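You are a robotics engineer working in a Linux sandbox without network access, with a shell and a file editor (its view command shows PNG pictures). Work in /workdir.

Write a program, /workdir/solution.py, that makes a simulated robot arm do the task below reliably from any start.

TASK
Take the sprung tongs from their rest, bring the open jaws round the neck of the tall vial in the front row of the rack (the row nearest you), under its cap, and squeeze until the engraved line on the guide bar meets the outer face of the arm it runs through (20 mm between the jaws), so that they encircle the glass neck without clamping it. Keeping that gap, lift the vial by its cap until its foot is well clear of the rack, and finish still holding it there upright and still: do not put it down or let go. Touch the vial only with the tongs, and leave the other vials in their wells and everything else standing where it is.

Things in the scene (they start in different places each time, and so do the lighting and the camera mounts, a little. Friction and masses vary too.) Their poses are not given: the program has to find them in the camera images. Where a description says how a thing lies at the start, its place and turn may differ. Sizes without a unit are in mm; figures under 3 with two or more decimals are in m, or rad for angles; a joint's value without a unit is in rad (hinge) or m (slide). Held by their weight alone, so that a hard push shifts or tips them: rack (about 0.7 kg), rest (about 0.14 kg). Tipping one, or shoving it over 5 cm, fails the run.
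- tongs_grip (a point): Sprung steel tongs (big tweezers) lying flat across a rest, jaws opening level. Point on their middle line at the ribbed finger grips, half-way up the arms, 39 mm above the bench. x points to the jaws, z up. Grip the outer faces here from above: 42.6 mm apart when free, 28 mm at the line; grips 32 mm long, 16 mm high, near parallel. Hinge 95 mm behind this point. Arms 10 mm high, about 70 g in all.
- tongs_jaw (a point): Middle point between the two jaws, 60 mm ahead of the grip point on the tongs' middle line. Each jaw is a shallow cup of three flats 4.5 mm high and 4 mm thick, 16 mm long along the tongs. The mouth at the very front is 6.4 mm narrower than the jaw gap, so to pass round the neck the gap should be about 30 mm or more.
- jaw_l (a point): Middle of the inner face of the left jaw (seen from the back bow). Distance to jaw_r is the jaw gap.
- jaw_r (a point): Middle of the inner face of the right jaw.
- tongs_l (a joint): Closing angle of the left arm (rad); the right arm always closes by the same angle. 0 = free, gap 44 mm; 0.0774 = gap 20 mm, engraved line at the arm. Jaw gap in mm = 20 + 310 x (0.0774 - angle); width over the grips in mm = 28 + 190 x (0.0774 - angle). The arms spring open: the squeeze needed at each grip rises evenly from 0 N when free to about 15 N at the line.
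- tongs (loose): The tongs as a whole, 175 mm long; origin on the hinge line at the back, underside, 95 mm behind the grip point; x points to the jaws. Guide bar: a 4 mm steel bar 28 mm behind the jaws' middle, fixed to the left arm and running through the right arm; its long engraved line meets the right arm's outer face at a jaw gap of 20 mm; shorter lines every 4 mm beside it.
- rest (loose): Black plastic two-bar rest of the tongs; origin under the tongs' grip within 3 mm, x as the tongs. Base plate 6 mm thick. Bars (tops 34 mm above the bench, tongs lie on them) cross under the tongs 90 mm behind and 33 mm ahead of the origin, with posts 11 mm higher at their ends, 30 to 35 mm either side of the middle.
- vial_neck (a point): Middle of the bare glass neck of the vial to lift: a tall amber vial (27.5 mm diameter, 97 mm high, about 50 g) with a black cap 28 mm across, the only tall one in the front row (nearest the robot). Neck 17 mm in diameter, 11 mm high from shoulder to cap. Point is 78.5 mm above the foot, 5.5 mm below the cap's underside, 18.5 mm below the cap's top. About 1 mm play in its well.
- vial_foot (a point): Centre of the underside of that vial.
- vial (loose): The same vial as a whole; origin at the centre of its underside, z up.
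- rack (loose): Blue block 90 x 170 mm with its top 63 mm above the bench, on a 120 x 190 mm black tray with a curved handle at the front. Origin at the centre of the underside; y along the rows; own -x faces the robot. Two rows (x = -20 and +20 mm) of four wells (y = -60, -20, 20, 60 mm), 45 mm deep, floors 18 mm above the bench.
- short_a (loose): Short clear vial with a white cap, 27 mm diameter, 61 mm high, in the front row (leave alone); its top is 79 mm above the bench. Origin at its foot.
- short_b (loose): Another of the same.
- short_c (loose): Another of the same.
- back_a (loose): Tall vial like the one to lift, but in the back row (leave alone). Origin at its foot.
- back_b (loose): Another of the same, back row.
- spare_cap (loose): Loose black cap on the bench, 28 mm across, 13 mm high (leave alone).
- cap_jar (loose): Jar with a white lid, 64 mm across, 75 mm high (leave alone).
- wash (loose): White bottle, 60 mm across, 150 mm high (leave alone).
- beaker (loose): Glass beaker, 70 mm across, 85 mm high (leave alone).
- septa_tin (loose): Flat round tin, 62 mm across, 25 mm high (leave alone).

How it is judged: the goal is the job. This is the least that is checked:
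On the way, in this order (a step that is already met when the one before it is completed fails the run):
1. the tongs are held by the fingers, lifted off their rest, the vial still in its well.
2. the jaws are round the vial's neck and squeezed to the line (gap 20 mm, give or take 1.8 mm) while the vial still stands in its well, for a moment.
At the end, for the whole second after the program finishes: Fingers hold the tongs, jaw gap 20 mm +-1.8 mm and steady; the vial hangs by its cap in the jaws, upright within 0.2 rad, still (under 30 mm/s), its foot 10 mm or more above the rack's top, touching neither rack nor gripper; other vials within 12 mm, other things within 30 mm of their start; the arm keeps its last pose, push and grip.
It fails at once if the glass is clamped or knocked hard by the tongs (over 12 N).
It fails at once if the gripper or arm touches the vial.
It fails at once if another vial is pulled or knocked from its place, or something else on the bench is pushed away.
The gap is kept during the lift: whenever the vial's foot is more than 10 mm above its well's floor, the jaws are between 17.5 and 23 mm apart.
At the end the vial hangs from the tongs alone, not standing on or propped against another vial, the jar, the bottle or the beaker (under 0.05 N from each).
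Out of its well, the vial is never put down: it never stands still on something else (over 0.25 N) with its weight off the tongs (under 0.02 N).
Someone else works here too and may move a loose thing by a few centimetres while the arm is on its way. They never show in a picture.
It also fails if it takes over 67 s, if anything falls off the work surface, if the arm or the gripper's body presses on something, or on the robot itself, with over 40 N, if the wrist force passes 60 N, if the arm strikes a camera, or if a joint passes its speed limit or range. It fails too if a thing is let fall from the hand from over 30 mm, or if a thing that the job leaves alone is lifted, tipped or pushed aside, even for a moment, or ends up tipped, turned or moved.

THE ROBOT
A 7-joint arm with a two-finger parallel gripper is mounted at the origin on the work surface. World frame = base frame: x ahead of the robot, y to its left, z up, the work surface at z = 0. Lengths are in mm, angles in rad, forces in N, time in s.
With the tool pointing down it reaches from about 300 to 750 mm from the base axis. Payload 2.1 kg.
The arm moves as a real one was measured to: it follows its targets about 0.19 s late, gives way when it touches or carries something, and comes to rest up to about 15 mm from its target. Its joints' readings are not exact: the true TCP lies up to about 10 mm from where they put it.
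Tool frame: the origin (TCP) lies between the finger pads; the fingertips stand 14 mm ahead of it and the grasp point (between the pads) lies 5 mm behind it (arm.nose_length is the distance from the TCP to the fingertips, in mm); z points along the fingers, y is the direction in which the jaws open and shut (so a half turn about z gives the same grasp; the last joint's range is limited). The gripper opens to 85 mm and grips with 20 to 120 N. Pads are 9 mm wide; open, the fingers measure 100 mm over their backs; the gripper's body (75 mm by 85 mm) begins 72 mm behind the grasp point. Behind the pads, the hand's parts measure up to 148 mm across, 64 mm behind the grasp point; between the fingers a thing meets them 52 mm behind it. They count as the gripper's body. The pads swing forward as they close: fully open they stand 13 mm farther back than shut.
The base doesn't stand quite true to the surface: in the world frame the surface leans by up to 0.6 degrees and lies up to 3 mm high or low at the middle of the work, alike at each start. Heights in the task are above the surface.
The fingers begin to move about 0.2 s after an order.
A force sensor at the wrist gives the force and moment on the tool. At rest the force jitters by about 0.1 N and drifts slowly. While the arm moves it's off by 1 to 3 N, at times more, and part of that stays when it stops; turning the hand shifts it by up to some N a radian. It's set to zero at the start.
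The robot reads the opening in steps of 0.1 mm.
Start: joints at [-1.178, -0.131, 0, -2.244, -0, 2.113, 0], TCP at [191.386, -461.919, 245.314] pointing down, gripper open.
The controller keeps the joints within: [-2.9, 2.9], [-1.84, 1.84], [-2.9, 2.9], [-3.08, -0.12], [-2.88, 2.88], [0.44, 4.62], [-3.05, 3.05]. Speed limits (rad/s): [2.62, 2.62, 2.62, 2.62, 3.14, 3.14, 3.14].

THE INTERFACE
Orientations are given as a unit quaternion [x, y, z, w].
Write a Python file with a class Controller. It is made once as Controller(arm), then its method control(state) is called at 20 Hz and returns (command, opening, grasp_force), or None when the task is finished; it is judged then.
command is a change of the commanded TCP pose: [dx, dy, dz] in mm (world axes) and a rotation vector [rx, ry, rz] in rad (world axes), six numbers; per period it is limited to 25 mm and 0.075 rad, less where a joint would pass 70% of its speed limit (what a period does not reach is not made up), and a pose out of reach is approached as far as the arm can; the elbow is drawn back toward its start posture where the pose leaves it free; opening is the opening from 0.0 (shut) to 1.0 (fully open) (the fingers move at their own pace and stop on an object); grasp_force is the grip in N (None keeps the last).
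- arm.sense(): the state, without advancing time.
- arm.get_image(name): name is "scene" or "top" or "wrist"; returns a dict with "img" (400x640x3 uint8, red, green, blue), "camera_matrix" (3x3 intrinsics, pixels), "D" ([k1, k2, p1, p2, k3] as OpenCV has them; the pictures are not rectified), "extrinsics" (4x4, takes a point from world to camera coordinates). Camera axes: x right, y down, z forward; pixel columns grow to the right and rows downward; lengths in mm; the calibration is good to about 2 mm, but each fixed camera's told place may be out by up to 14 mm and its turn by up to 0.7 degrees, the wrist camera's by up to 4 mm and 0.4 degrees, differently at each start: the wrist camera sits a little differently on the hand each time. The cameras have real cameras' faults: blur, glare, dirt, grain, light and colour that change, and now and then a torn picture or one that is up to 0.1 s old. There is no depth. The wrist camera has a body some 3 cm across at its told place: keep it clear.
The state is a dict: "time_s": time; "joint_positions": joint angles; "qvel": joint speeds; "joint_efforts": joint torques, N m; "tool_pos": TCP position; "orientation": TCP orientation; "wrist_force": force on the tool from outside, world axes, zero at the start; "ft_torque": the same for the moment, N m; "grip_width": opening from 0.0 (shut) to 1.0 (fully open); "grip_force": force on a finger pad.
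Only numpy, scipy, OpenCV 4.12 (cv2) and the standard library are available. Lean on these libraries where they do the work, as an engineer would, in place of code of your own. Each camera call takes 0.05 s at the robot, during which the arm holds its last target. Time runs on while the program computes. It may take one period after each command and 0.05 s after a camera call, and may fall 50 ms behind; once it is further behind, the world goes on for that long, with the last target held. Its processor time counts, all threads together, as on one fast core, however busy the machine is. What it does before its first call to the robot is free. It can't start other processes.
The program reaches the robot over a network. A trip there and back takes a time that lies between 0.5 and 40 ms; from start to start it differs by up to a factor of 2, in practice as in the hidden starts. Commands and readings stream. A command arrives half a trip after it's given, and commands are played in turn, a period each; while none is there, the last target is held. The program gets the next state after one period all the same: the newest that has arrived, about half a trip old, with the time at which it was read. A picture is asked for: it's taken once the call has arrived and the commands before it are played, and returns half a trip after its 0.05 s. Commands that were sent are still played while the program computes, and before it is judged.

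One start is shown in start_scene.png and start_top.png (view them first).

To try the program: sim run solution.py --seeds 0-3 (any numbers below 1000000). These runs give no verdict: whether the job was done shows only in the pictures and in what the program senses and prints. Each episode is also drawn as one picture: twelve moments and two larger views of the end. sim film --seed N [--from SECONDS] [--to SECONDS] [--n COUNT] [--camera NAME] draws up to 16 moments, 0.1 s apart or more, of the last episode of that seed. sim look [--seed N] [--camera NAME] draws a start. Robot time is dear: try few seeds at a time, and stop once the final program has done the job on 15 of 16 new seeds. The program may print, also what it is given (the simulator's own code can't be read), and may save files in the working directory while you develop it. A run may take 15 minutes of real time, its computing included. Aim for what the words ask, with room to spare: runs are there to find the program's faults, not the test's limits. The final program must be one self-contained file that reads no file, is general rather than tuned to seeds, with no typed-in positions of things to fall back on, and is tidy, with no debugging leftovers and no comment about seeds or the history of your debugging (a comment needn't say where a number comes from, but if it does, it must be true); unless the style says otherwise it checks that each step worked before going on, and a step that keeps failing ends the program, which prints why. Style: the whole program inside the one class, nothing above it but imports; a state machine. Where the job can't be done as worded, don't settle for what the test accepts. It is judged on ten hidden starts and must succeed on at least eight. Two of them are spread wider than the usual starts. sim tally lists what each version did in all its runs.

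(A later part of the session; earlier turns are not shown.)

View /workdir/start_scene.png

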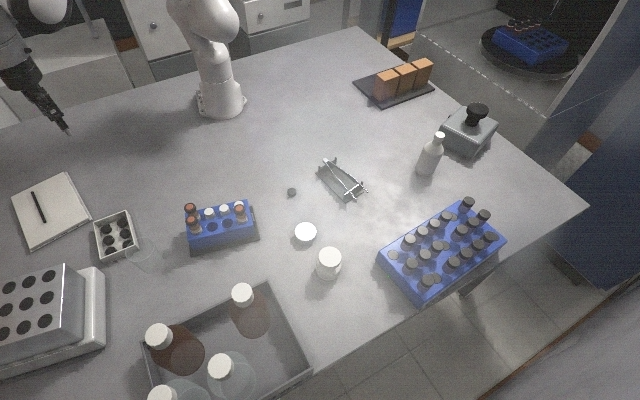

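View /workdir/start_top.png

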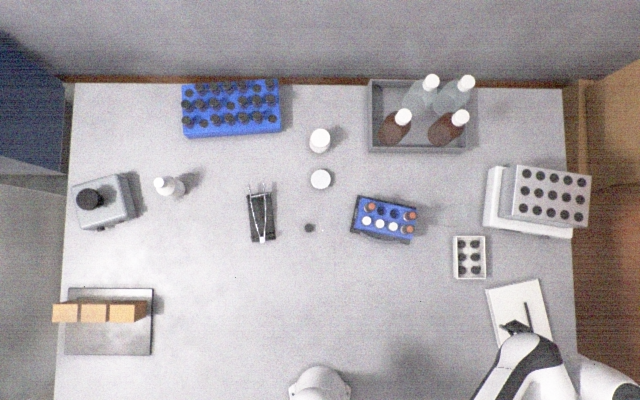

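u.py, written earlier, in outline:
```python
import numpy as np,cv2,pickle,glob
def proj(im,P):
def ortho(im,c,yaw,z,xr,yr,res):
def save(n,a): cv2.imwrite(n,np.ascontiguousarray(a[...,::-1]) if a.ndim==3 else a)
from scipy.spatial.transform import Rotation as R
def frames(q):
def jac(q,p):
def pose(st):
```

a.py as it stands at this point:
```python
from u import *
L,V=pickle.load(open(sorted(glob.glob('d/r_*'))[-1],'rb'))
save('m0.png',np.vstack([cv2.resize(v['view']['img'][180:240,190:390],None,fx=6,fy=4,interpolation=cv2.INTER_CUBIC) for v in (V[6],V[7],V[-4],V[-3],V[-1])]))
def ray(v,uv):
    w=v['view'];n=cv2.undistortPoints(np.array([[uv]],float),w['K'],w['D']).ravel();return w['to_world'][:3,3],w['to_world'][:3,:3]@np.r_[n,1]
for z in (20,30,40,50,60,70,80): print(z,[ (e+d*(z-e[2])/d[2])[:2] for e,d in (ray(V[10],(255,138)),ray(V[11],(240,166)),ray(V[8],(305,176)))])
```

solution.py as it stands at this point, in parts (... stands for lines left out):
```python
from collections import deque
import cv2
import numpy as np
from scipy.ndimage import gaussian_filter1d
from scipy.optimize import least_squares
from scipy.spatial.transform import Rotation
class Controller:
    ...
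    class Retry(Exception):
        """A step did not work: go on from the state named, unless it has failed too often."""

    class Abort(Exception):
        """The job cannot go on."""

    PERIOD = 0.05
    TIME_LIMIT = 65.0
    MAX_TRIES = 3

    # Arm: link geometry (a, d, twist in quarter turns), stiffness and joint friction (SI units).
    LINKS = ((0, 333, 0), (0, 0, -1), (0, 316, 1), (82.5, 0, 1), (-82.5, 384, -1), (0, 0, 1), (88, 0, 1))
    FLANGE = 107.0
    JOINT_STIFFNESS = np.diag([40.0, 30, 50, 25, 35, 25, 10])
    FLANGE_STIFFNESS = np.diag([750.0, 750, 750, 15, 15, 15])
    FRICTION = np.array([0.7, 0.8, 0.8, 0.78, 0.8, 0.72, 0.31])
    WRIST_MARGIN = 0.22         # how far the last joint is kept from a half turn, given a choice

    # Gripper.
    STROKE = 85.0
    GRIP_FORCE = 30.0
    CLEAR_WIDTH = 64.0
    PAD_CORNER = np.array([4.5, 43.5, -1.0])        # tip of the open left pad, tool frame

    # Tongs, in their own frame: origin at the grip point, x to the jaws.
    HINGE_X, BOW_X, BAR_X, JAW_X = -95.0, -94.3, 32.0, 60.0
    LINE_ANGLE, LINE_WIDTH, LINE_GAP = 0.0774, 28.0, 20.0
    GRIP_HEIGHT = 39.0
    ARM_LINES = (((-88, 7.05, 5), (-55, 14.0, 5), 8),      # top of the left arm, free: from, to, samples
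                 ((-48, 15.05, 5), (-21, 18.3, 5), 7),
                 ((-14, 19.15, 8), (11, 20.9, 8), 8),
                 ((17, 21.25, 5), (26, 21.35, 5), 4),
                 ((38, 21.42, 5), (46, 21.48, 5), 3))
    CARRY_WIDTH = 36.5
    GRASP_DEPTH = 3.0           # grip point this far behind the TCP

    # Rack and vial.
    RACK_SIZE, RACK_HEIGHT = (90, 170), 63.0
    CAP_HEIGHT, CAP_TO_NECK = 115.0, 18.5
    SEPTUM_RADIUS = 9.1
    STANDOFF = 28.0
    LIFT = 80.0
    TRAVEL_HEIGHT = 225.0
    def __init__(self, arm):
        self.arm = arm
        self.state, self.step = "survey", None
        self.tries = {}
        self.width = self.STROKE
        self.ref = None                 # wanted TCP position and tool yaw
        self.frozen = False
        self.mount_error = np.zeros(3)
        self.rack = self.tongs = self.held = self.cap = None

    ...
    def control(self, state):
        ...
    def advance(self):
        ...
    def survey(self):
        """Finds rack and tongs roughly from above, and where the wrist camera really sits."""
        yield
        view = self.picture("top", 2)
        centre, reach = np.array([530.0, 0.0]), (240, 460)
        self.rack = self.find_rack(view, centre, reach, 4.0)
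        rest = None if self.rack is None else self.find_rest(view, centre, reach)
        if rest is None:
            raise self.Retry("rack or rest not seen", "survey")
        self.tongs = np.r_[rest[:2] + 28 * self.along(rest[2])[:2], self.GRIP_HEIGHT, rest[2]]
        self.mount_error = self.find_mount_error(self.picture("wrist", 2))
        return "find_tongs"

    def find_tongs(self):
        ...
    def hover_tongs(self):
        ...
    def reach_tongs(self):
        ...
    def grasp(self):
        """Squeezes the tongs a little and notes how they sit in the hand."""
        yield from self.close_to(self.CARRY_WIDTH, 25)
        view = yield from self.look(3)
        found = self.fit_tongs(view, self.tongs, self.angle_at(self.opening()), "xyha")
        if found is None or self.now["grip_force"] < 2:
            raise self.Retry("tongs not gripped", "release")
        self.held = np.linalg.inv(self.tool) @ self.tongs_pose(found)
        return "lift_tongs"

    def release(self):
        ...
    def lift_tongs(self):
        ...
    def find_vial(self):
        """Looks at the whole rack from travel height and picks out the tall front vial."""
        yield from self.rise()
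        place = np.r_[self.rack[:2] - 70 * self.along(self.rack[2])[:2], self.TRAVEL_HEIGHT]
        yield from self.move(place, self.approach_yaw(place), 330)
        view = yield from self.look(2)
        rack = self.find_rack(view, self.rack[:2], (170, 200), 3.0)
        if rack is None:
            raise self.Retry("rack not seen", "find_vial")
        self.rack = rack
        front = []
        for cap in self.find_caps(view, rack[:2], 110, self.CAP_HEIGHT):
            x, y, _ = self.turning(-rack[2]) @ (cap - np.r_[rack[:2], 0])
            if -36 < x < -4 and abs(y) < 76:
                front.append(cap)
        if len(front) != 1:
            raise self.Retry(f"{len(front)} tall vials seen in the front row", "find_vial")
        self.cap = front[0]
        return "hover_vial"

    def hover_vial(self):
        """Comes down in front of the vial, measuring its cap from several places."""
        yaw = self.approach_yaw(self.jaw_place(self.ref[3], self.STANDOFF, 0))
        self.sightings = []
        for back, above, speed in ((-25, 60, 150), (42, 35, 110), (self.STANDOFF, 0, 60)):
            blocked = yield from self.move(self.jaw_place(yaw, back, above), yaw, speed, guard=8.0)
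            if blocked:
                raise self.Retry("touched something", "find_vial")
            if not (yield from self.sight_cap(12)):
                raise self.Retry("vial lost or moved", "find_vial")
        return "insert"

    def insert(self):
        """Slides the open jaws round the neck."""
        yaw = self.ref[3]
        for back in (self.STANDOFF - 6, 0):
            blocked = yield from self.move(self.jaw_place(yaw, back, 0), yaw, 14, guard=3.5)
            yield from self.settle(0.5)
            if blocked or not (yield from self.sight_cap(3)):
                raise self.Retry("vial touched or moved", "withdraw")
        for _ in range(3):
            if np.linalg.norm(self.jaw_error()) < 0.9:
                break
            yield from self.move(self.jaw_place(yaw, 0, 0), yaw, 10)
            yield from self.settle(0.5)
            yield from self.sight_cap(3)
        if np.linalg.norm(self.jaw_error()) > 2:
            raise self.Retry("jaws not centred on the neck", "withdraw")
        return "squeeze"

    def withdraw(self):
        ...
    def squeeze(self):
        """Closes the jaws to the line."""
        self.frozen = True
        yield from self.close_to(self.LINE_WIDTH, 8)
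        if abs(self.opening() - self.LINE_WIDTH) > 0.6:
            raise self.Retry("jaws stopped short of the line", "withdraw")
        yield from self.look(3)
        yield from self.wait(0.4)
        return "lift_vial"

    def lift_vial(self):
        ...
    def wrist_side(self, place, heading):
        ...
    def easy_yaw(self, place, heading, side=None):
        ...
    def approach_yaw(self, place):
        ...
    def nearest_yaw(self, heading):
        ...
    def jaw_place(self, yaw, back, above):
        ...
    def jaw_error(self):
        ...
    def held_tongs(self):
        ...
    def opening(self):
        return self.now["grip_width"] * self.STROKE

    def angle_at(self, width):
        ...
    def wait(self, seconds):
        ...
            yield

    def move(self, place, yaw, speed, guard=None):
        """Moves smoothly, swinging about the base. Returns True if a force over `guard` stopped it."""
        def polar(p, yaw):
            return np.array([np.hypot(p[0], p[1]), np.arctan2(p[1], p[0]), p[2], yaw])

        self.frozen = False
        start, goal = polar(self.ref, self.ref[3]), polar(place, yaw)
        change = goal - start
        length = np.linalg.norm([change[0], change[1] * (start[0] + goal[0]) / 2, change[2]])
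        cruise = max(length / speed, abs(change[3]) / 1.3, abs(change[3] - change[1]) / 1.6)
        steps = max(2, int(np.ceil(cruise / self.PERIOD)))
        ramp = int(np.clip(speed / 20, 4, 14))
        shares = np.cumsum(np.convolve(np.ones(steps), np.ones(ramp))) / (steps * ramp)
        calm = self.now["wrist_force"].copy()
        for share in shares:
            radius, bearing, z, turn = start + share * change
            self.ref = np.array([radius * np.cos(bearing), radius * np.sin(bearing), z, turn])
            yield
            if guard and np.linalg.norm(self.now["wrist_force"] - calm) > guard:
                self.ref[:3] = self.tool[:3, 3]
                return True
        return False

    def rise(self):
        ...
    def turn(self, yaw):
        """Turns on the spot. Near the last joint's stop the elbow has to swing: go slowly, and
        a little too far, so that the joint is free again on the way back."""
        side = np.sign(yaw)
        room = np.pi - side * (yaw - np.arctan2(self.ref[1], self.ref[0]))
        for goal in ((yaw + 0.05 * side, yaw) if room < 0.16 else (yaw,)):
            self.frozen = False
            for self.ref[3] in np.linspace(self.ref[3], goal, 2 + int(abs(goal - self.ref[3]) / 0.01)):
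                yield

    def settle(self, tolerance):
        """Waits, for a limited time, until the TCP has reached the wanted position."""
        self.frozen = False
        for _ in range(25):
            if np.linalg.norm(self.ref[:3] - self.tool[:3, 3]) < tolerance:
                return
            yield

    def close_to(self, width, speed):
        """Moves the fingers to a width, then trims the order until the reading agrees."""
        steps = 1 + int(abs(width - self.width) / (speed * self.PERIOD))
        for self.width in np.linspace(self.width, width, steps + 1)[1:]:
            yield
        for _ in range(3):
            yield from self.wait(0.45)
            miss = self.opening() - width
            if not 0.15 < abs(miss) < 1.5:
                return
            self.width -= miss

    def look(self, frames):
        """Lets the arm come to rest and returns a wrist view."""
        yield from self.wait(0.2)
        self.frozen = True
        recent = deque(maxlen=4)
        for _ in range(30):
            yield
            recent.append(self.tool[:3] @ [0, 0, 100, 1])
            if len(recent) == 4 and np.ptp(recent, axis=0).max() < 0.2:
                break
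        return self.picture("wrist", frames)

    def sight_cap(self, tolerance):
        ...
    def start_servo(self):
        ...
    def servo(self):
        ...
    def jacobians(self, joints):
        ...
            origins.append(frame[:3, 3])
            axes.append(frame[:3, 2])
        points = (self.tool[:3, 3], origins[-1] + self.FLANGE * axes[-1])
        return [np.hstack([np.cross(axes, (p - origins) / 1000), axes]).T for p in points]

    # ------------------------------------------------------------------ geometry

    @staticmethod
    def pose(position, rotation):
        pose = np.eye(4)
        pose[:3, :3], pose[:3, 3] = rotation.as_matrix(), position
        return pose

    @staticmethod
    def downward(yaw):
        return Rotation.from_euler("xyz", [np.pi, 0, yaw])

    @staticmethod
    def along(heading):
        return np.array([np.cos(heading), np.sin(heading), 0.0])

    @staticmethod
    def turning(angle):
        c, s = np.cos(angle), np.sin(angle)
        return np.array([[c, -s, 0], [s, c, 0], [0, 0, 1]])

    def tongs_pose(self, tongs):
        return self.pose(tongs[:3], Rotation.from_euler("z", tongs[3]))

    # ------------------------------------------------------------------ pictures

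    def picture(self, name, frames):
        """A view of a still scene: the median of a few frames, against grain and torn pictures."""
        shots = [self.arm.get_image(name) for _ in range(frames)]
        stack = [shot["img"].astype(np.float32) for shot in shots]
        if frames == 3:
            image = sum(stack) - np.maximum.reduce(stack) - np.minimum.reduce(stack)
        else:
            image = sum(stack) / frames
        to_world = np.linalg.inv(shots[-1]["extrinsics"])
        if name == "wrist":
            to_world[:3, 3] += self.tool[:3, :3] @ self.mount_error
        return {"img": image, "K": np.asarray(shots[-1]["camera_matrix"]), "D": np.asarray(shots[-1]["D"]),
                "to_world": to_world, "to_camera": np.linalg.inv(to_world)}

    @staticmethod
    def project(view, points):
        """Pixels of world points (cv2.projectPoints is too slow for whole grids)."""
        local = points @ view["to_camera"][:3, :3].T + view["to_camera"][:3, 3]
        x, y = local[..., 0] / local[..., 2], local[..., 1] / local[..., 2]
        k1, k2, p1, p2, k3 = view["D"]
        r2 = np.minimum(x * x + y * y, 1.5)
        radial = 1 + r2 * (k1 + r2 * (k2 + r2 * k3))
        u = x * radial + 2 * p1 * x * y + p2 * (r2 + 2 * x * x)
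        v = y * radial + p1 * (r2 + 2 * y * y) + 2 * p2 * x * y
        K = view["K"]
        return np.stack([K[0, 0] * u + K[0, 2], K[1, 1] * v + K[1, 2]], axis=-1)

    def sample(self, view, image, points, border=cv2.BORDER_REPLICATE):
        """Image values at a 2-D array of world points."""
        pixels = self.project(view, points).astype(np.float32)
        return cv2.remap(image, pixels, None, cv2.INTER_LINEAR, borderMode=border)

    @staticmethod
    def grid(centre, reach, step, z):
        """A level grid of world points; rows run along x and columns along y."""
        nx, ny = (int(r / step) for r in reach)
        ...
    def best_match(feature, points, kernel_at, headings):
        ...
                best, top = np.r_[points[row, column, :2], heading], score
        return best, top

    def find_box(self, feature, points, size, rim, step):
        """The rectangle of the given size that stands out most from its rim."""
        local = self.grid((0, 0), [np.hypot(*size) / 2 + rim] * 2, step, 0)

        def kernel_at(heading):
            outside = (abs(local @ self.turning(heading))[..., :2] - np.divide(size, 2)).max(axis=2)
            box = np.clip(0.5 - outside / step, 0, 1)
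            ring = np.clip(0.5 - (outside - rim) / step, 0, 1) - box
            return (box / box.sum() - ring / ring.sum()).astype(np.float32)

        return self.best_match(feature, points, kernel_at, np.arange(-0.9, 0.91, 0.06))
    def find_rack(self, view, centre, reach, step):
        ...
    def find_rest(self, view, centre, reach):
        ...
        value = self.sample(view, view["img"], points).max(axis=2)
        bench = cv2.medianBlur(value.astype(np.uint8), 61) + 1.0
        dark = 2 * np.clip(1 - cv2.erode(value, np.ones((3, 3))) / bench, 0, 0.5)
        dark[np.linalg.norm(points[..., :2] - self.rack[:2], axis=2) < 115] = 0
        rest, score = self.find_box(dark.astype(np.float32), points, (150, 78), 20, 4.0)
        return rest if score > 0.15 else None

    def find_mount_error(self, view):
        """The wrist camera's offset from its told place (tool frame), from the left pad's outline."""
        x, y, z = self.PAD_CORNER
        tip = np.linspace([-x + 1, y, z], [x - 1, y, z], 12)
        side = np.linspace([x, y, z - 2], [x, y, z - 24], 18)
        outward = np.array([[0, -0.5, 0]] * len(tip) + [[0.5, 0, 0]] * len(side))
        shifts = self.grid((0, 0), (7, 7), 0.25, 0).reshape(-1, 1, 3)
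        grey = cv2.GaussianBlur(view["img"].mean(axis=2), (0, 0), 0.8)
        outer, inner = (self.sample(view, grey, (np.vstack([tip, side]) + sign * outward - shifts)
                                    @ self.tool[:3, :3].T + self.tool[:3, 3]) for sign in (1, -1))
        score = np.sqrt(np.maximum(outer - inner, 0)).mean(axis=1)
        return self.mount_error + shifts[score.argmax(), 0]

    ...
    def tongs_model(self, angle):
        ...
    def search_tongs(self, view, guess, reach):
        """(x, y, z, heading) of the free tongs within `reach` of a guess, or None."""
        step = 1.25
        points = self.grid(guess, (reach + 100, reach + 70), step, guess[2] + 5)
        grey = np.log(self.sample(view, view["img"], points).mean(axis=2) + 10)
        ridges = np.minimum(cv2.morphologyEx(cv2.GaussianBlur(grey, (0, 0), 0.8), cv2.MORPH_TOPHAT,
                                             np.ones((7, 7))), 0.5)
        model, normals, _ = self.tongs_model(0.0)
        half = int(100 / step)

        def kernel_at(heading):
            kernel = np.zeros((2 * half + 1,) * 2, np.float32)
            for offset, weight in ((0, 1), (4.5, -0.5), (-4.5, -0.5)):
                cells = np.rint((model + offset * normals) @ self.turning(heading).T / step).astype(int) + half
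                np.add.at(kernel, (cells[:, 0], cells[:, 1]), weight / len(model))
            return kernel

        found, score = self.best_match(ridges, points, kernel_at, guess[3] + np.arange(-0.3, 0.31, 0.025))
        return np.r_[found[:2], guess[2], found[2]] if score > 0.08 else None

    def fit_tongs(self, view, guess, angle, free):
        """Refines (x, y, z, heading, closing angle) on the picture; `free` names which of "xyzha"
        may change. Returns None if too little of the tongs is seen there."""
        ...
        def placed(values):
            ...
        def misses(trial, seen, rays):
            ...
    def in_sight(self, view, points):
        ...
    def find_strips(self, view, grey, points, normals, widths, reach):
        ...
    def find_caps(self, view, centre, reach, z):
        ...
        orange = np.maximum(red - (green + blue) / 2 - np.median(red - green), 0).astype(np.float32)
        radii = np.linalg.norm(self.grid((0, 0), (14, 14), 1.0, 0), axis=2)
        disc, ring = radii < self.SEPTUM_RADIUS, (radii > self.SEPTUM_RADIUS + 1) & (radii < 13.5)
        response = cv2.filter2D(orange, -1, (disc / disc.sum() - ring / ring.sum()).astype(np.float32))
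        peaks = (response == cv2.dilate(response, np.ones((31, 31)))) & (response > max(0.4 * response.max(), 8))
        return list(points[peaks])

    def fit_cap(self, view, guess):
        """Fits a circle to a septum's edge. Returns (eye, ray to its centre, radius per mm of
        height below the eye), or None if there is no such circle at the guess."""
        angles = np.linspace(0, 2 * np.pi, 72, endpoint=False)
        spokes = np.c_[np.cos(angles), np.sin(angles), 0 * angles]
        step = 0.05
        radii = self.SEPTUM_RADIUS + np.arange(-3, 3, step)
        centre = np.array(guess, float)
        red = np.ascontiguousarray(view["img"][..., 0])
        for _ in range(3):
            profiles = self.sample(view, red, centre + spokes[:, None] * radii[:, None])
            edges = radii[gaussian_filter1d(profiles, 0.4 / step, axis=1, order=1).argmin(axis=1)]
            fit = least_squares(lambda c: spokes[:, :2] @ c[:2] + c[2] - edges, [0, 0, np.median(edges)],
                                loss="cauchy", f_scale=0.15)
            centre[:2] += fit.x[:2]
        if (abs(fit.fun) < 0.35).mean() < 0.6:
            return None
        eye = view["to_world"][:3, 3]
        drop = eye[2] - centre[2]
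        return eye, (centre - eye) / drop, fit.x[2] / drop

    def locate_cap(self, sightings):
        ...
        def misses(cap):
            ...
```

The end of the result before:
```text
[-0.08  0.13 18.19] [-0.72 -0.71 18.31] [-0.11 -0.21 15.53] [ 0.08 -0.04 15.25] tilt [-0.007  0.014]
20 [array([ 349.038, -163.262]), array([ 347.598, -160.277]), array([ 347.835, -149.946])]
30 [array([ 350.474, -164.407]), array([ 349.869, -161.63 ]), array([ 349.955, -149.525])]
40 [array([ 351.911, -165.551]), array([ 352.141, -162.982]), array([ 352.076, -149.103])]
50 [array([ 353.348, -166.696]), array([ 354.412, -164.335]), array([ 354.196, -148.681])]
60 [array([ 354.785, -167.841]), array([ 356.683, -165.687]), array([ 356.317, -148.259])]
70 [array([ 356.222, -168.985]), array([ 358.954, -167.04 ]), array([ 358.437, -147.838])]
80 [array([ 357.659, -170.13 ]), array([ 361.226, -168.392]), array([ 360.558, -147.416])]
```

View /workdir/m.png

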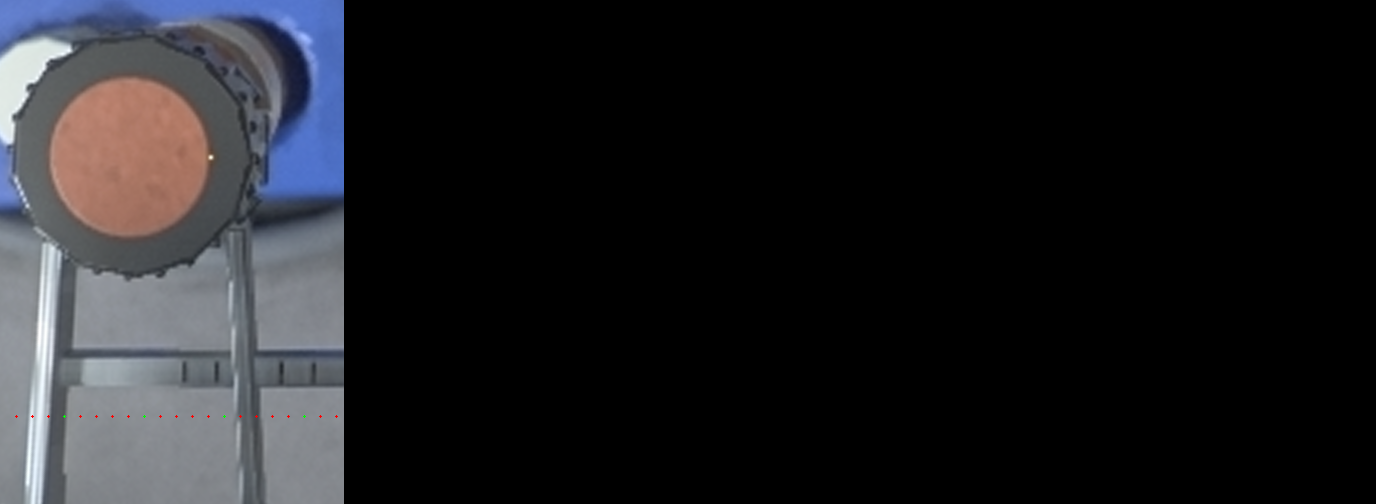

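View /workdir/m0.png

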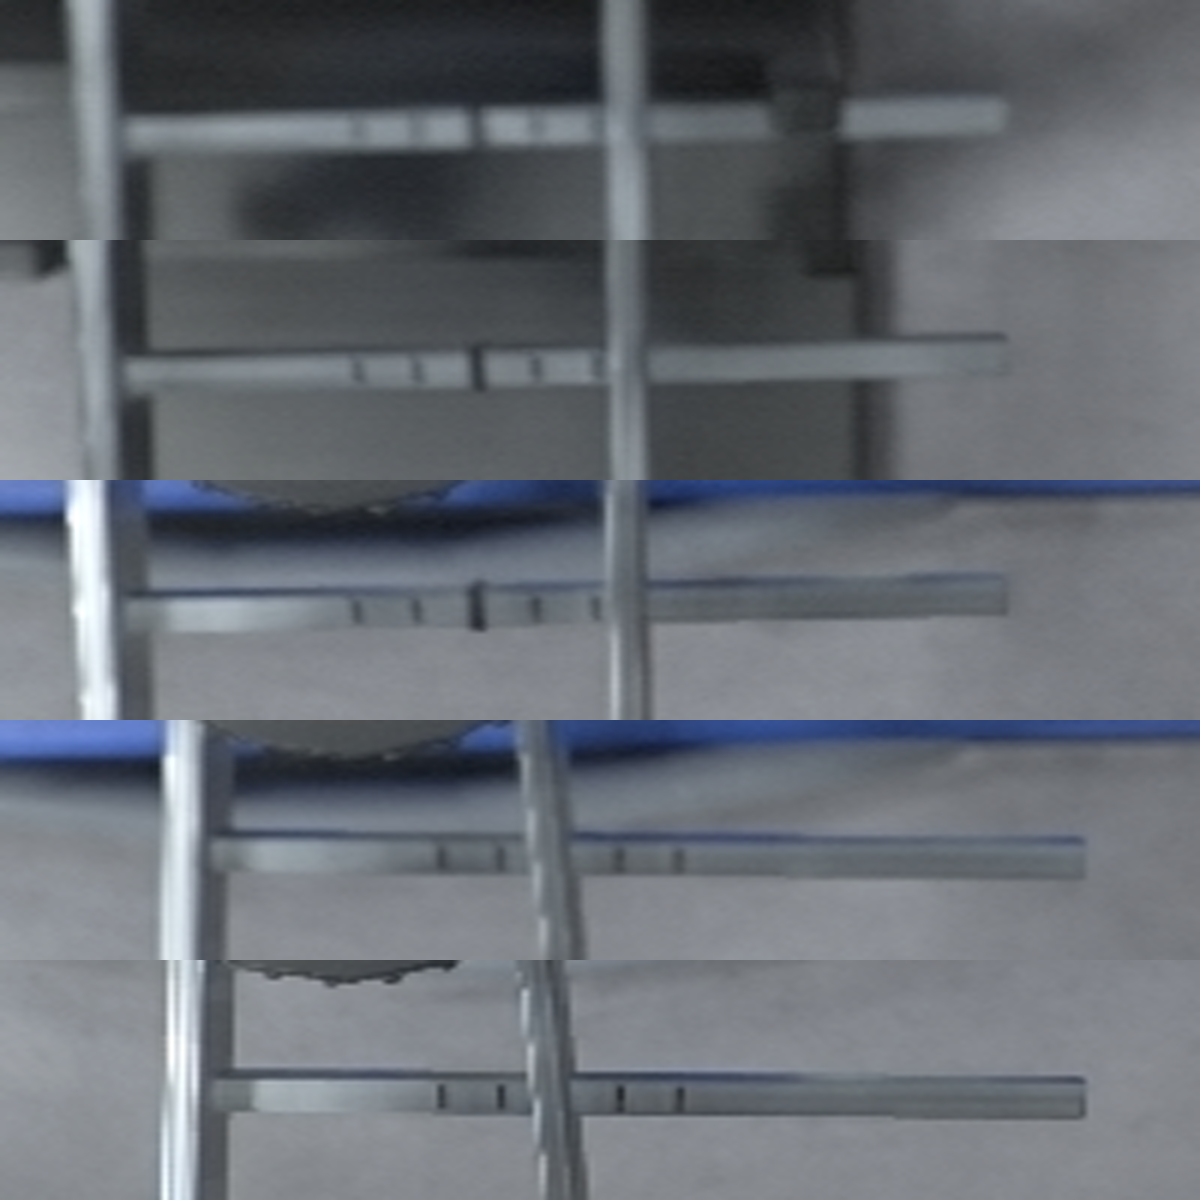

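```bash
cd /workdir; cat > a.py <<'E'
from u import *
import solution
class A:
    def get_image(s,n): return s.im
a=A();a.im=pickle.load(open(sorted(glob.glob('d/p0*'))[0],'rb'))['top'];o=[]
for i in range(32,68):
  a.im['img']=cv2.imread(f'pics/look_{i}.png')[...,::-1].copy();c=solution.Controller(a);v=c.picture('top',1)
  sc=[];fb=c.find_box
  def g(*k): r=fb(*k);sc.append(r[1]);return r
  c.find_box=g
  c.rack=c.find_rack(v,np.array([530.,0]),(240,460),4.);r=c.find_rest(v,np.array([530.,0]),(240,460))
  print(i+8,c.rack,r,np.round(sc,2),'a=%.2f'%(np.arctan2(r[1],r[0])-r[2]))
  im=a.im['img'].copy()
  for p,z,sz in((c.rack,63,(45,85)),(r,10,(75,39))):
    P=np.array([[x*sz[0],y*sz[1],z] for x,y in((1,1),(1,-1),(-1,-1),(-1,1))])@c.turning(p[2]).T+[p[0],p[1],0]
    cv2.polylines(im,[c.project(v,P).round().astype(np.int32)],True,(0,255,0))
  o.append(im[130:320,130:490])
save('m.png',np.vstack([np.hstack(o[i:i+4]) for i in range(0,36,4)]))
E
python3 a.py
```

View /workdir/m.png

```text
40 [558.  -92.   -0.3] [562.   180.    -0.06] [0.52 0.66] a=0.37
41 [586.   188.     0.18] [ 522.   -264.      0.12] [0.5  0.64] a=-0.59
42 [682.   168.     0.06] [ 494.   -184.     -0.24] [0.48 0.66] a=-0.12
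43 [578.   228.     0.12] [ 530. -196.   -0.] [0.44 0.6 ] a=-0.35
44 [558.  136.    0.3] [ 466.   -180.     -0.12] [0.52 0.63] a=-0.25
45 [554.   216.     0.18] [ 482.   -156.     -0.06] [0.45 0.62] a=-0.25
46 [638.   276.     0.06] [ 506.   -236.      0.54] [0.48 0.64] a=-0.98
47 [662.   256.    -0.24] [ 566.   -204.      0.18] [0.48 0.61] a=-0.53
48 [574. 284.  -0.] [ 522.   -244.      0.12] [0.49 0.62] a=-0.56
49 [490.   140.     0.06] [ 462.   -260.      0.78] [0.56 0.62] a=-1.29
50 [574.   276.     0.24] [ 482.   -180.      0.36] [0.42 0.58] a=-0.72
51 [ 522.   -220.     -0.18] [534.  276.    0.3] [0.54 0.58] a=0.18
52 [510.  -40.   -0.3] [562.   240.    -0.84] [0.57 0.58] a=1.24
53 [470.   -64.     0.24] [498.   212.    -0.18] [0.59 0.6 ] a=0.58
54 [ 570.   -252.      0.06] [586.   152.    -0.48] [0.52 0.65] a=0.73
55 [530.   -76.    -0.18] [594.   248.     0.12] [0.54 0.64] a=0.28
56 [534.   120.     0.18] [ 430.  -264.    -0.3] [0.54 0.66] a=-0.25
57 [638.   236.    -0.12] [ 438.   -168.      0.48] [0.46 0.53] a=-0.85
58 [ 454.   -132.     -0.18] [450.   204.    -0.18] [0.53 0.71] a=0.61
59 [ 386.   -108.     -0.12] [558.   232.     0.66] [0.56 0.59] a=-0.27
60 [ 530.  -148.     0.3] [518.    80.     0.54] [0.54 0.67] a=-0.39
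61 [418.   -80.     0.12] [434.   220.     0.66] [0.53 0.63] a=-0.19
62 [514.   -92.    -0.12] [522.   192.     0.54] [0.55 0.65] a=-0.19
63 [ 526. -140.   -0.] [ 382. -428.   -0.] [0.5 0.5] a=-0.84
64 [ 498.   -148.     -0.06] [510.   312.     0.72] [0.51 0.56] a=-0.17
65 [ 566.   -128.     -0.18] [466.   300.    -0.54] [0.47 0.53] a=1.11
66 [ 478.   -236.      0.06] [514.   224.    -0.18] [0.46 0.67] a=0.59
67 [ 566.   -108.     -0.18] [454.  156.   -0.3] [0.49 0.62] a=0.63
68 [618.   232.     0.06] [ 566. -116.   -0.] [0.51 0.49] a=-0.20
69 [582.   128.     0.12] [ 470.   -132.      0.12] [0.5  0.59] a=-0.39
70 [582.   352.     0.24] [ 542.   -108.     -0.42] [0.43 0.63] a=0.22
71 [658.   128.     0.12] [ 458.   -316.     -0.24] [0.51 0.66] a=-0.36
72 [ 502.   -176.     -0.24] [ 362. -424.   -0.] [0.44 0.37] a=-0.86
73 [ 538.  -128.     0.3] [ 382. -424.   -0.] [0.55 0.61] a=-0.84
74 [518.   -72.     0.12] [546.   164.    -0.06] [0.47 0.57] a=0.35
75 [630.   196.     0.12] [558.   -80.     0.66] [0.53 0.68] a=-0.80
```

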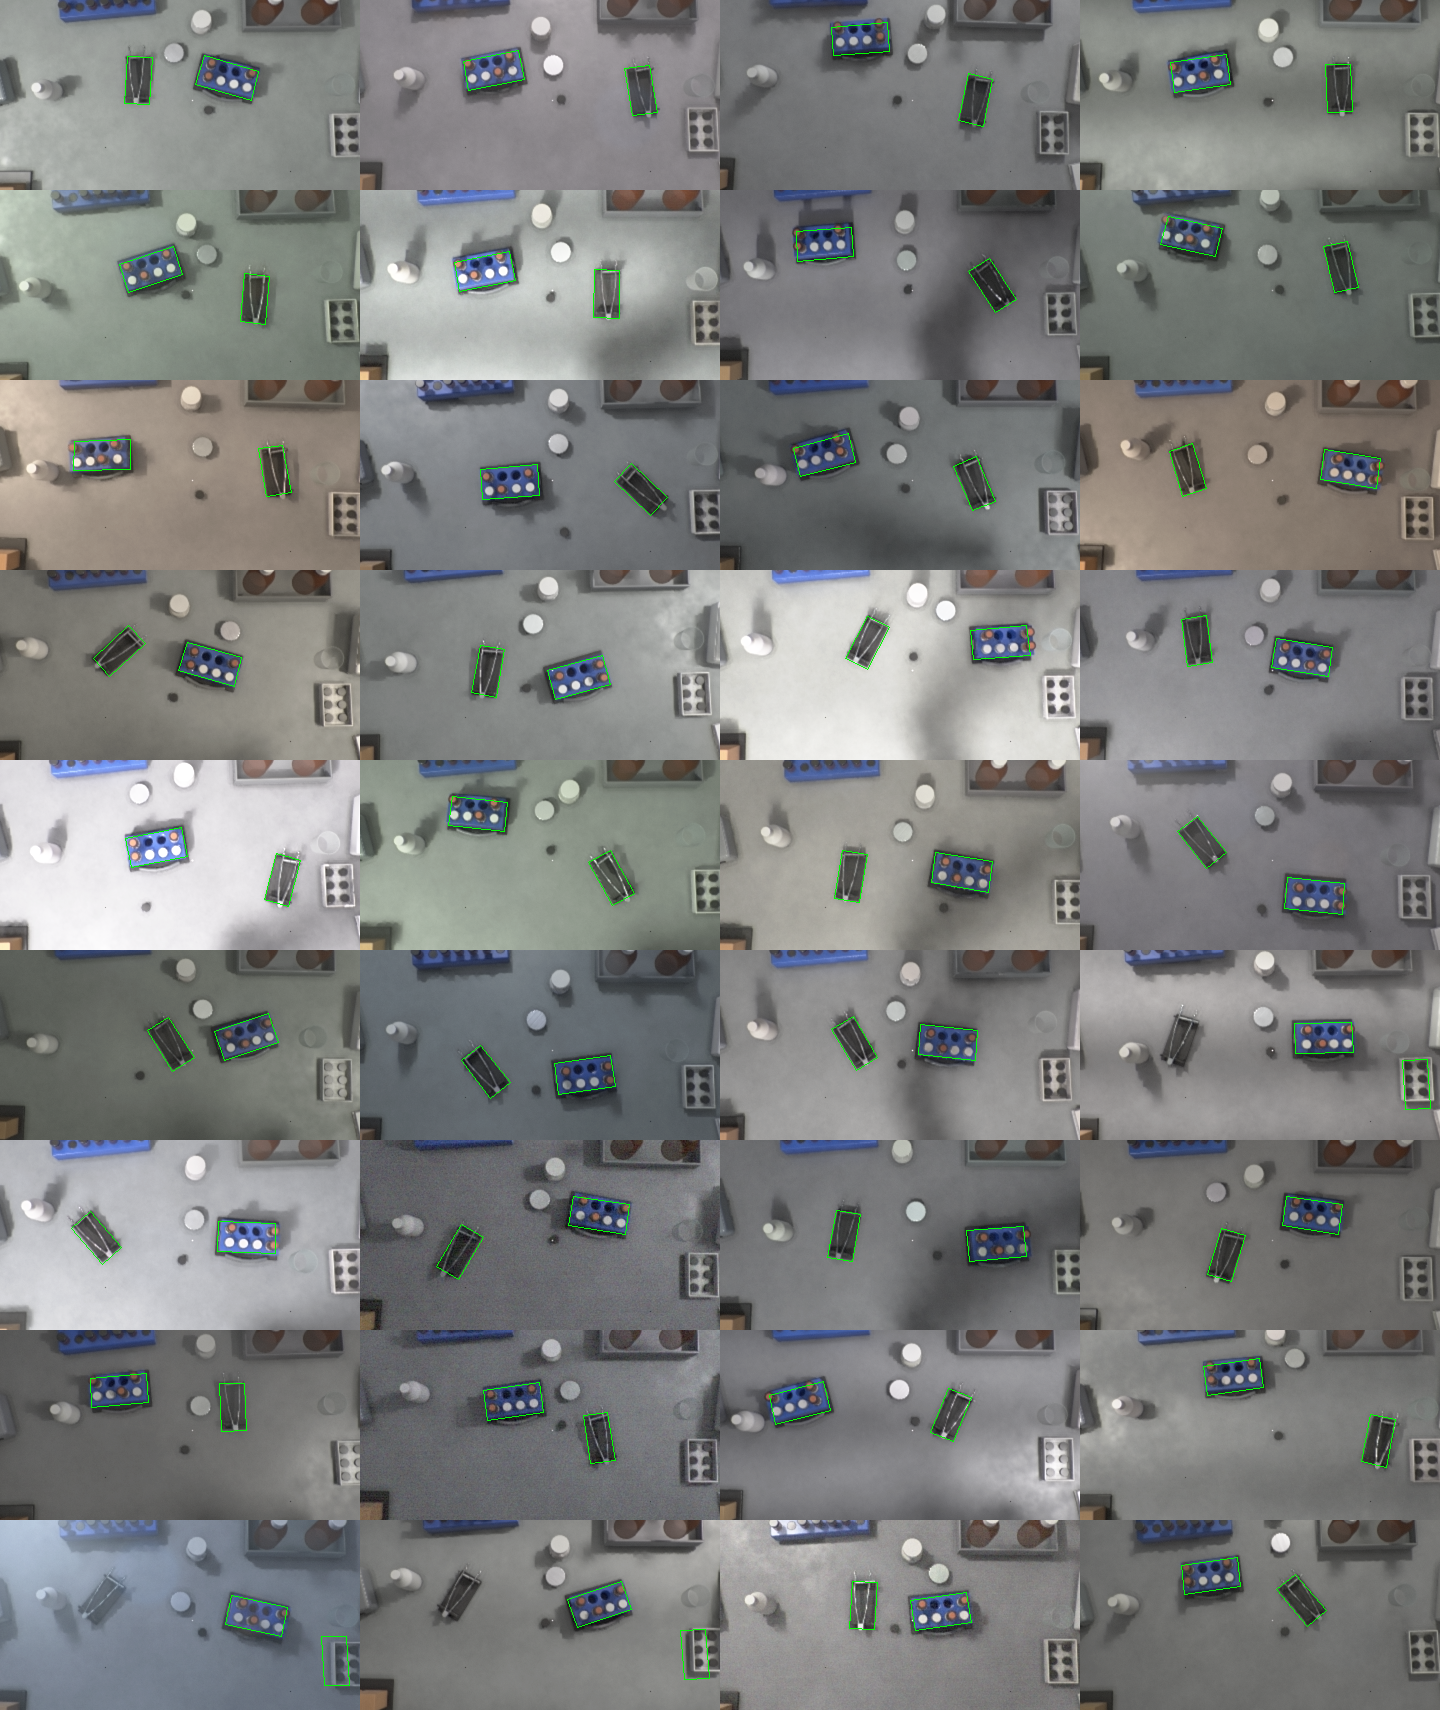

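```bash
cd /workdir; python3 - <<'E'
s=open('solution.py').read()
def rep(a,b):
    global s
    assert s.count(a)==1,(s.count(a),a); s=s.replace(a,b)
def between(a,b,new):
    global s
    i=s.index(a);j=s.index(b,i);s=s[:i]+new+s[j:]
between('    @staticmethod\n    def best_match','    def find_mount_error','''    @staticmethod
    def best_match(points, response_at, headings):
        """The (x, y, heading) on a grid at which a response is greatest, and that response."""
        best, top = None, -np.inf
        for heading in headings:
            _, score, _, (column, row) = cv2.minMaxLoc(response_at(heading))
            if score > top:
                best, top = np.r_[points[row, column, :2], heading], score
        return best, top

    def find_box(self, points, inside, around, size, headings):
        """The rectangle of a given size with the most of `inside` in it and the least of `around` round it."""
        step, rim = points[1, 0, 0] - points[0, 0, 0], 22
        local = self.grid((0, 0), [np.hypot(*size) / 2 + rim] * 2, step, 0)

        def response_at(heading):
            beyond = (abs(local @ self.turning(heading))[..., :2] - np.divide(size, 2)).max(axis=2)
            box = np.clip(0.5 - beyond / step, 0, 1)
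            ring = np.clip(0.5 - (beyond - rim) / step, 0, 1) - box
            return cv2.filter2D(inside, -1, box / box.sum()) - cv2.filter2D(around, -1, ring / ring.sum())

        return self.best_match(points, response_at, headings)

    def blueness(self, view, points):
        red, _, blue = cv2.split(self.sample(view, view["img"], points, cv2.BORDER_CONSTANT))
        return (blue - red) / (blue + red + 10)

    def find_rack(self, view, centre, reach, step):
        """(x, y, heading) of the blue block, or None."""
        points = self.grid(centre, reach, step, self.RACK_HEIGHT)
        blue = self.blueness(view, points)
        blue -= np.median(blue)
        blue = np.clip(blue / max(0.7 * np.percentile(blue, 98), 0.04), 0, 1).astype(np.float32)
        rack, score = self.find_box(points, blue, blue, self.RACK_SIZE, np.arange(-0.9, 0.91, 0.05))
        return rack if score > 0.25 else None

    def find_rest(self, view, centre, reach):
        """(x, y, heading) of the middle of the rest, a dark rectangle with bare bench round it, or None."""
        points = self.grid(centre, reach, 4.0, 10.0)
        value = cv2.GaussianBlur(self.sample(view, view["img"], points).max(axis=2), (0, 0), 0.6)
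        bench = cv2.medianBlur(value.astype(np.uint8), 61).astype(np.float32) + 1
        without_tongs = cv2.morphologyEx(value, cv2.MORPH_OPEN, np.ones((4, 4)))
        dark = np.clip(1 - without_tongs / bench, -0.4, 0.4) / 0.4
        dark[np.linalg.norm(points[..., :2] - self.rack[:2], axis=2) < 100] = 0
        busy = np.minimum(abs(1 - value / bench), 0.4) / 0.4
        rest, score = self.find_box(points, dark, busy, self.REST_SIZE, np.arange(-1.4, 1.41, 0.07))
        return rest if score > 0.1 else None

''')
rep("    CARRY_WIDTH = 36.5\n","    REST_SIZE = (144, 70)\n    CARRY_WIDTH = 36.0\n")
rep('''        def kernel_at(heading):
            kernel = np.zeros''','''        def response_at(heading):
            kernel = np.zeros''')
rep("            return kernel\n","            return cv2.filter2D(ridges, -1, kernel, borderType=cv2.BORDER_CONSTANT)\n")
rep("self.best_match(ridges, points, kernel_at,","self.best_match(points, response_at,")
rep("centre, reach = np.array([530.0, 0.0]), (240, 460)","centre, reach = self.WORK_AREA")
rep("    MAX_TRIES = 3\n","    MAX_TRIES = 3\n    WORK_AREA = ((530, 0), (260, 500))      # middle and half sides of the part of the bench searched\n")
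rep("    GRIP_FORCE = 30.0\n","    GRIP_FORCE = 30.0\n    PAD_GIVE = 0.042            # mm by which a held thing is wider than the reading, per N of grip\n")
rep('''        return self.now["grip_width"] * self.STROKE
''','''        """The width between the pads' faces."""
        return self.now["grip_width"] * self.STROKE + self.PAD_GIVE * self.now["grip_force"]
''')
rep("CARRY_WIDTH = 36.0","CARRY_WIDTH = 36.8")
# freeze only while looking
rep('''        self.frozen = True
        yield from self.close_to(self.LINE_WIDTH, 8)''','''        yield from self.close_to(self.LINE_WIDTH, 8)''')
rep('''                break
        return self.picture("wrist", frames)''','''                break
        self.frozen = False
        return self.picture("wrist", frames)''')
rep('''        self.frozen = False
        start, goal''','''        start, goal''')
rep('''            self.frozen = False
            for self.ref[3]''','''            for self.ref[3]''')
rep('''        self.frozen = False
        for _ in range(25)''','''        for _ in range(25)''')
rep('''        yield from self.close_to(self.CARRY_WIDTH, 25)
''','''        yield from self.close_to(self.CLEAR_WIDTH - 16, 50, trim=False)
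        self.frozen = True          # the pads swing forward as they close: let the arm give way
        yield from self.close_to(self.CARRY_WIDTH, 20, trim=False)
        yield from self.wait(0.2)
''')
rep("def close_to(self, width, speed):","def close_to(self, width, speed, trim=True):")
rep('''        for _ in range(3):
            yield from self.wait(0.45)''','''        for _ in range(3 if trim else 0):
            yield from self.wait(0.45)''')
rep("        change = goal - start\n","        goal[0] = max(goal[0], self.MIN_RADIUS)\n        change = goal - start\n")
rep("    WRIST_MARGIN =","    MIN_RADIUS = 280.0\n    WRIST_MARGIN =")
rep("np.r_[self.rack[:2] - 70 * self.along(self.rack[2])[:2], self.TRAVEL_HEIGHT]","np.r_[self.rack[:2] - 100 * self.along(self.rack[2])[:2], self.TRAVEL_HEIGHT + 35]")
rep("(42, 35, 110)","(36, 35, 110)")
rep('''                raise self.Retry("vial lost or moved", "find_vial")
        return "insert"''','''                raise self.Retry("vial lost or moved", "find_vial")
        if not self.in_front_row(self.view):
            raise self.Retry("this vial is not in the front row", "find_vial")
        return "insert"''')
rep('''        self.frozen = False
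        return self.picture("wrist", frames)''','''        self.frozen = False
        self.view = self.picture("wrist", frames)
        return self.view''')
rep("self.rack = self.tongs = self.held = self.cap = None","self.view = self.rack = self.tongs = self.held = self.cap = None\n        self.sightings = []")
rep('''    def fit_cap(''','''    def in_front_row(self, view):
        """Whether the block ends just in front of the vial, instead of running on under another row."""
        def blueness_at(distance):
            strip = self.grid((-distance, 0), (2, 14), 1.0, self.RACK_HEIGHT) @ self.turning(self.rack[2]).T
            return np.median(self.blueness(view, strip + np.r_[self.cap[:2], 0]))

        return blueness_at(59) < 0.75 * blueness_at(20)

    def fit_cap(''')
open('solution.py','w').write(s)
E
cat > a.py <<'E'
from u import *
import solution,time
class A:
    def get_image(s,n): return s.im
a=A();a.im=pickle.load(open(sorted(glob.glob('d/p0*'))[0],'rb'))['top'];o=[]
for i in list(range(1,7))+list(range(32,68)):
  a.im['img']=cv2.imread(f'pics/look_{i}.png')[...,::-1].copy();c=solution.Controller(a);v=c.picture('top',1)
  sc=[];fb=c.find_box
  def g(P,I,Ar,*k):
    r=fb(P,I,Ar,*k);I=I.copy();I[np.linalg.norm(P[...,:2]-r[0][:2],axis=2)<100]=0;sc.extend([r[1],fb(P,I,Ar,*k)[1]]);return r
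  c.find_box=g;t=time.process_time()
  c.rack=c.find_rack(v,*c.WORK_AREA,4.);r=c.find_rest(v,*c.WORK_AREA)
  print(i+8,c.rack,r,np.round(sc,2),'a=%.2f'%(np.arctan2(r[1],r[0])-r[2]),round(time.process_time()-t,2))
E
python3 a.py
```

```text
9 [790. 356.   0.] [462.   260.     0.21] [0.66 0.53 0.64 0.38] a=0.30 0.69
10 [558.  312.   -0.3] [ 498.   -148.     -0.35] [0.56 0.47 0.64 0.42] a=0.06 0.69
11 [ 478. -204.    0.] [510.   196.    -0.35] [0.49 0.16 0.61 0.49] a=0.72 0.72
12 [790. 328.   0.] [ 418.   -224.     -0.14] [0.68 0.48 0.68 0.3 ] a=-0.35 0.69
13 [786.  360.   -0.2] [606.   176.    -0.42] [0.5  0.47 0.63 0.37] a=0.70 0.69
14 [790.   360.    -0.05] [ 554.   -236.     -0.28] [0.61 0.43 0.68 0.34] a=-0.12 0.7
40 [790. 332.   0.] [566. 184.   0.] [0.66 0.51 0.66 0.43] a=0.31 0.7
41 [586.  188.    0.2] [ 526.   -264.      0.07] [0.46 0.26 0.7  0.39] a=-0.54 0.72
42 [682.  164.    0.1] [ 498.   -184.     -0.21] [0.46 0.08 0.67 0.37] a=-0.14 0.72
43 [578.   228.     0.15] [ 534.   -196.      0.07] [0.42 0.36 0.6  0.46] a=-0.42 0.75
44 [790. 352.   0.] [ 474.   -176.     -0.07] [0.6  0.5  0.63 0.45] a=-0.29 0.72
45 [786.  340.   -0.2] [ 482.   -152.     -0.07] [0.5  0.43 0.59 0.38] a=-0.24 0.72
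46 [642.  272.   -0.6] [ 510.   -232.      0.63] [0.46 0.26 0.67 0.36] a=-1.06 0.7
47 [662.   256.    -0.25] [ 566.   -200.      0.21] [0.46 0.34 0.63 0.47] a=-0.55 0.7
48 [574. 284.   0.] [ 522.   -244.      0.14] [0.46 0.18 0.65 0.5 ] a=-0.58 0.7
49 [790. 340.   0.] [ 466.   -260.      0.77] [0.68 0.55 0.67 0.49] a=-1.28 0.71
50 [790.   364.    -0.25] [ 498.   -172.      0.42] [0.45 0.41 0.62 0.47] a=-0.75 0.73
51 [790.  348.   -0.1] [542.   280.     0.35] [0.6  0.52 0.6  0.38] a=0.13 0.73
52 [790. 368.   0.] [566.   248.    -0.91] [0.67 0.55 0.58 0.49] a=1.32 0.73
53 [470.   -64.     0.25] [502.   216.    -0.21] [0.57 0.3  0.6  0.35] a=0.62 0.74
54 [ 570.   -252.      0.05] [590.   156.    -0.49] [0.51 0.4  0.66 0.36] a=0.75 0.75
55 [530.  -76.   -0.2] [602.   248.     0.07] [0.52 0.27 0.63 0.38] a=0.32 0.74
56 [790.   360.    -0.05] [ 442.   -264.     -0.28] [0.6  0.52 0.69 0.41] a=-0.26 0.75
57 [786.   336.    -0.15] [ 442.   -168.      0.49] [0.56 0.44 0.61 0.39] a=-0.85 0.76
58 [790. 192.   0.] [462.   204.    -0.21] [0.69 0.51 0.7  0.4 ] a=0.63 0.75
59 [ 386.  -108.    -0.1] [558.  232.    0.7] [0.53 0.28 0.7  0.36] a=-0.31 0.74
60 [ 530.  -144.     0.3] [526.    84.     0.49] [0.52 0.2  0.69 0.41] a=-0.33 0.73
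61 [790.   356.    -0.05] [434.   220.     0.63] [0.66 0.52 0.67 0.41] a=-0.16 0.73
62 [786.  360.   -0.1] [534.   200.     0.56] [0.59 0.54 0.64 0.31] a=-0.20 0.74
63 [ 530. -140.    0.] [542.   300.    -0.21] [0.48 0.46 0.54 0.47] a=0.72 0.81
64 [790. 360.   0.] [518.  316.    0.7] [0.67 0.49 0.58 0.38] a=-0.15 0.75
65 [ 566.  -128.    -0.1] [470.   304.    -0.63] [0.44 0.2  0.55 0.51] a=1.20 0.76
66 [ 478.   -236.      0.05] [530.   224.    -0.21] [0.44 0.44 0.66 0.41] a=0.61 0.79
67 [790.   368.    -0.05] [458.   160.    -0.35] [0.63 0.47 0.63 0.38] a=0.69 0.75
68 [790. 208.   0.] [ 570.   -112.      0.07] [0.64 0.48 0.54 0.47] a=-0.26 0.74
69 [582.   128.     0.15] [ 470.   -132.      0.14] [0.48 0.37 0.61 0.47] a=-0.41 0.73
70 [586.  352.   -0.4] [ 542.   -104.     -0.42] [0.41 0.27 0.66 0.57] a=0.23 0.76
71 [658.  128.    0.1] [ 458.   -316.     -0.21] [0.49 0.45 0.68 0.44] a=-0.39 0.76
72 [790. 332.   0.] [558.   288.    -0.56] [0.58 0.41 0.43 0.34] a=1.04 0.78
73 [ 538.  -128.     0.3] [586.   304.    -0.56] [0.53 0.37 0.64 0.38] a=1.04 0.78
74 [790. 224.   0.] [546.   164.    -0.07] [0.62 0.44 0.59 0.39] a=0.36 0.77
75 [790. 216.   0.] [562.  -76.    0.7] [0.64 0.52 0.72 0.44] a=-0.83 0.78
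```

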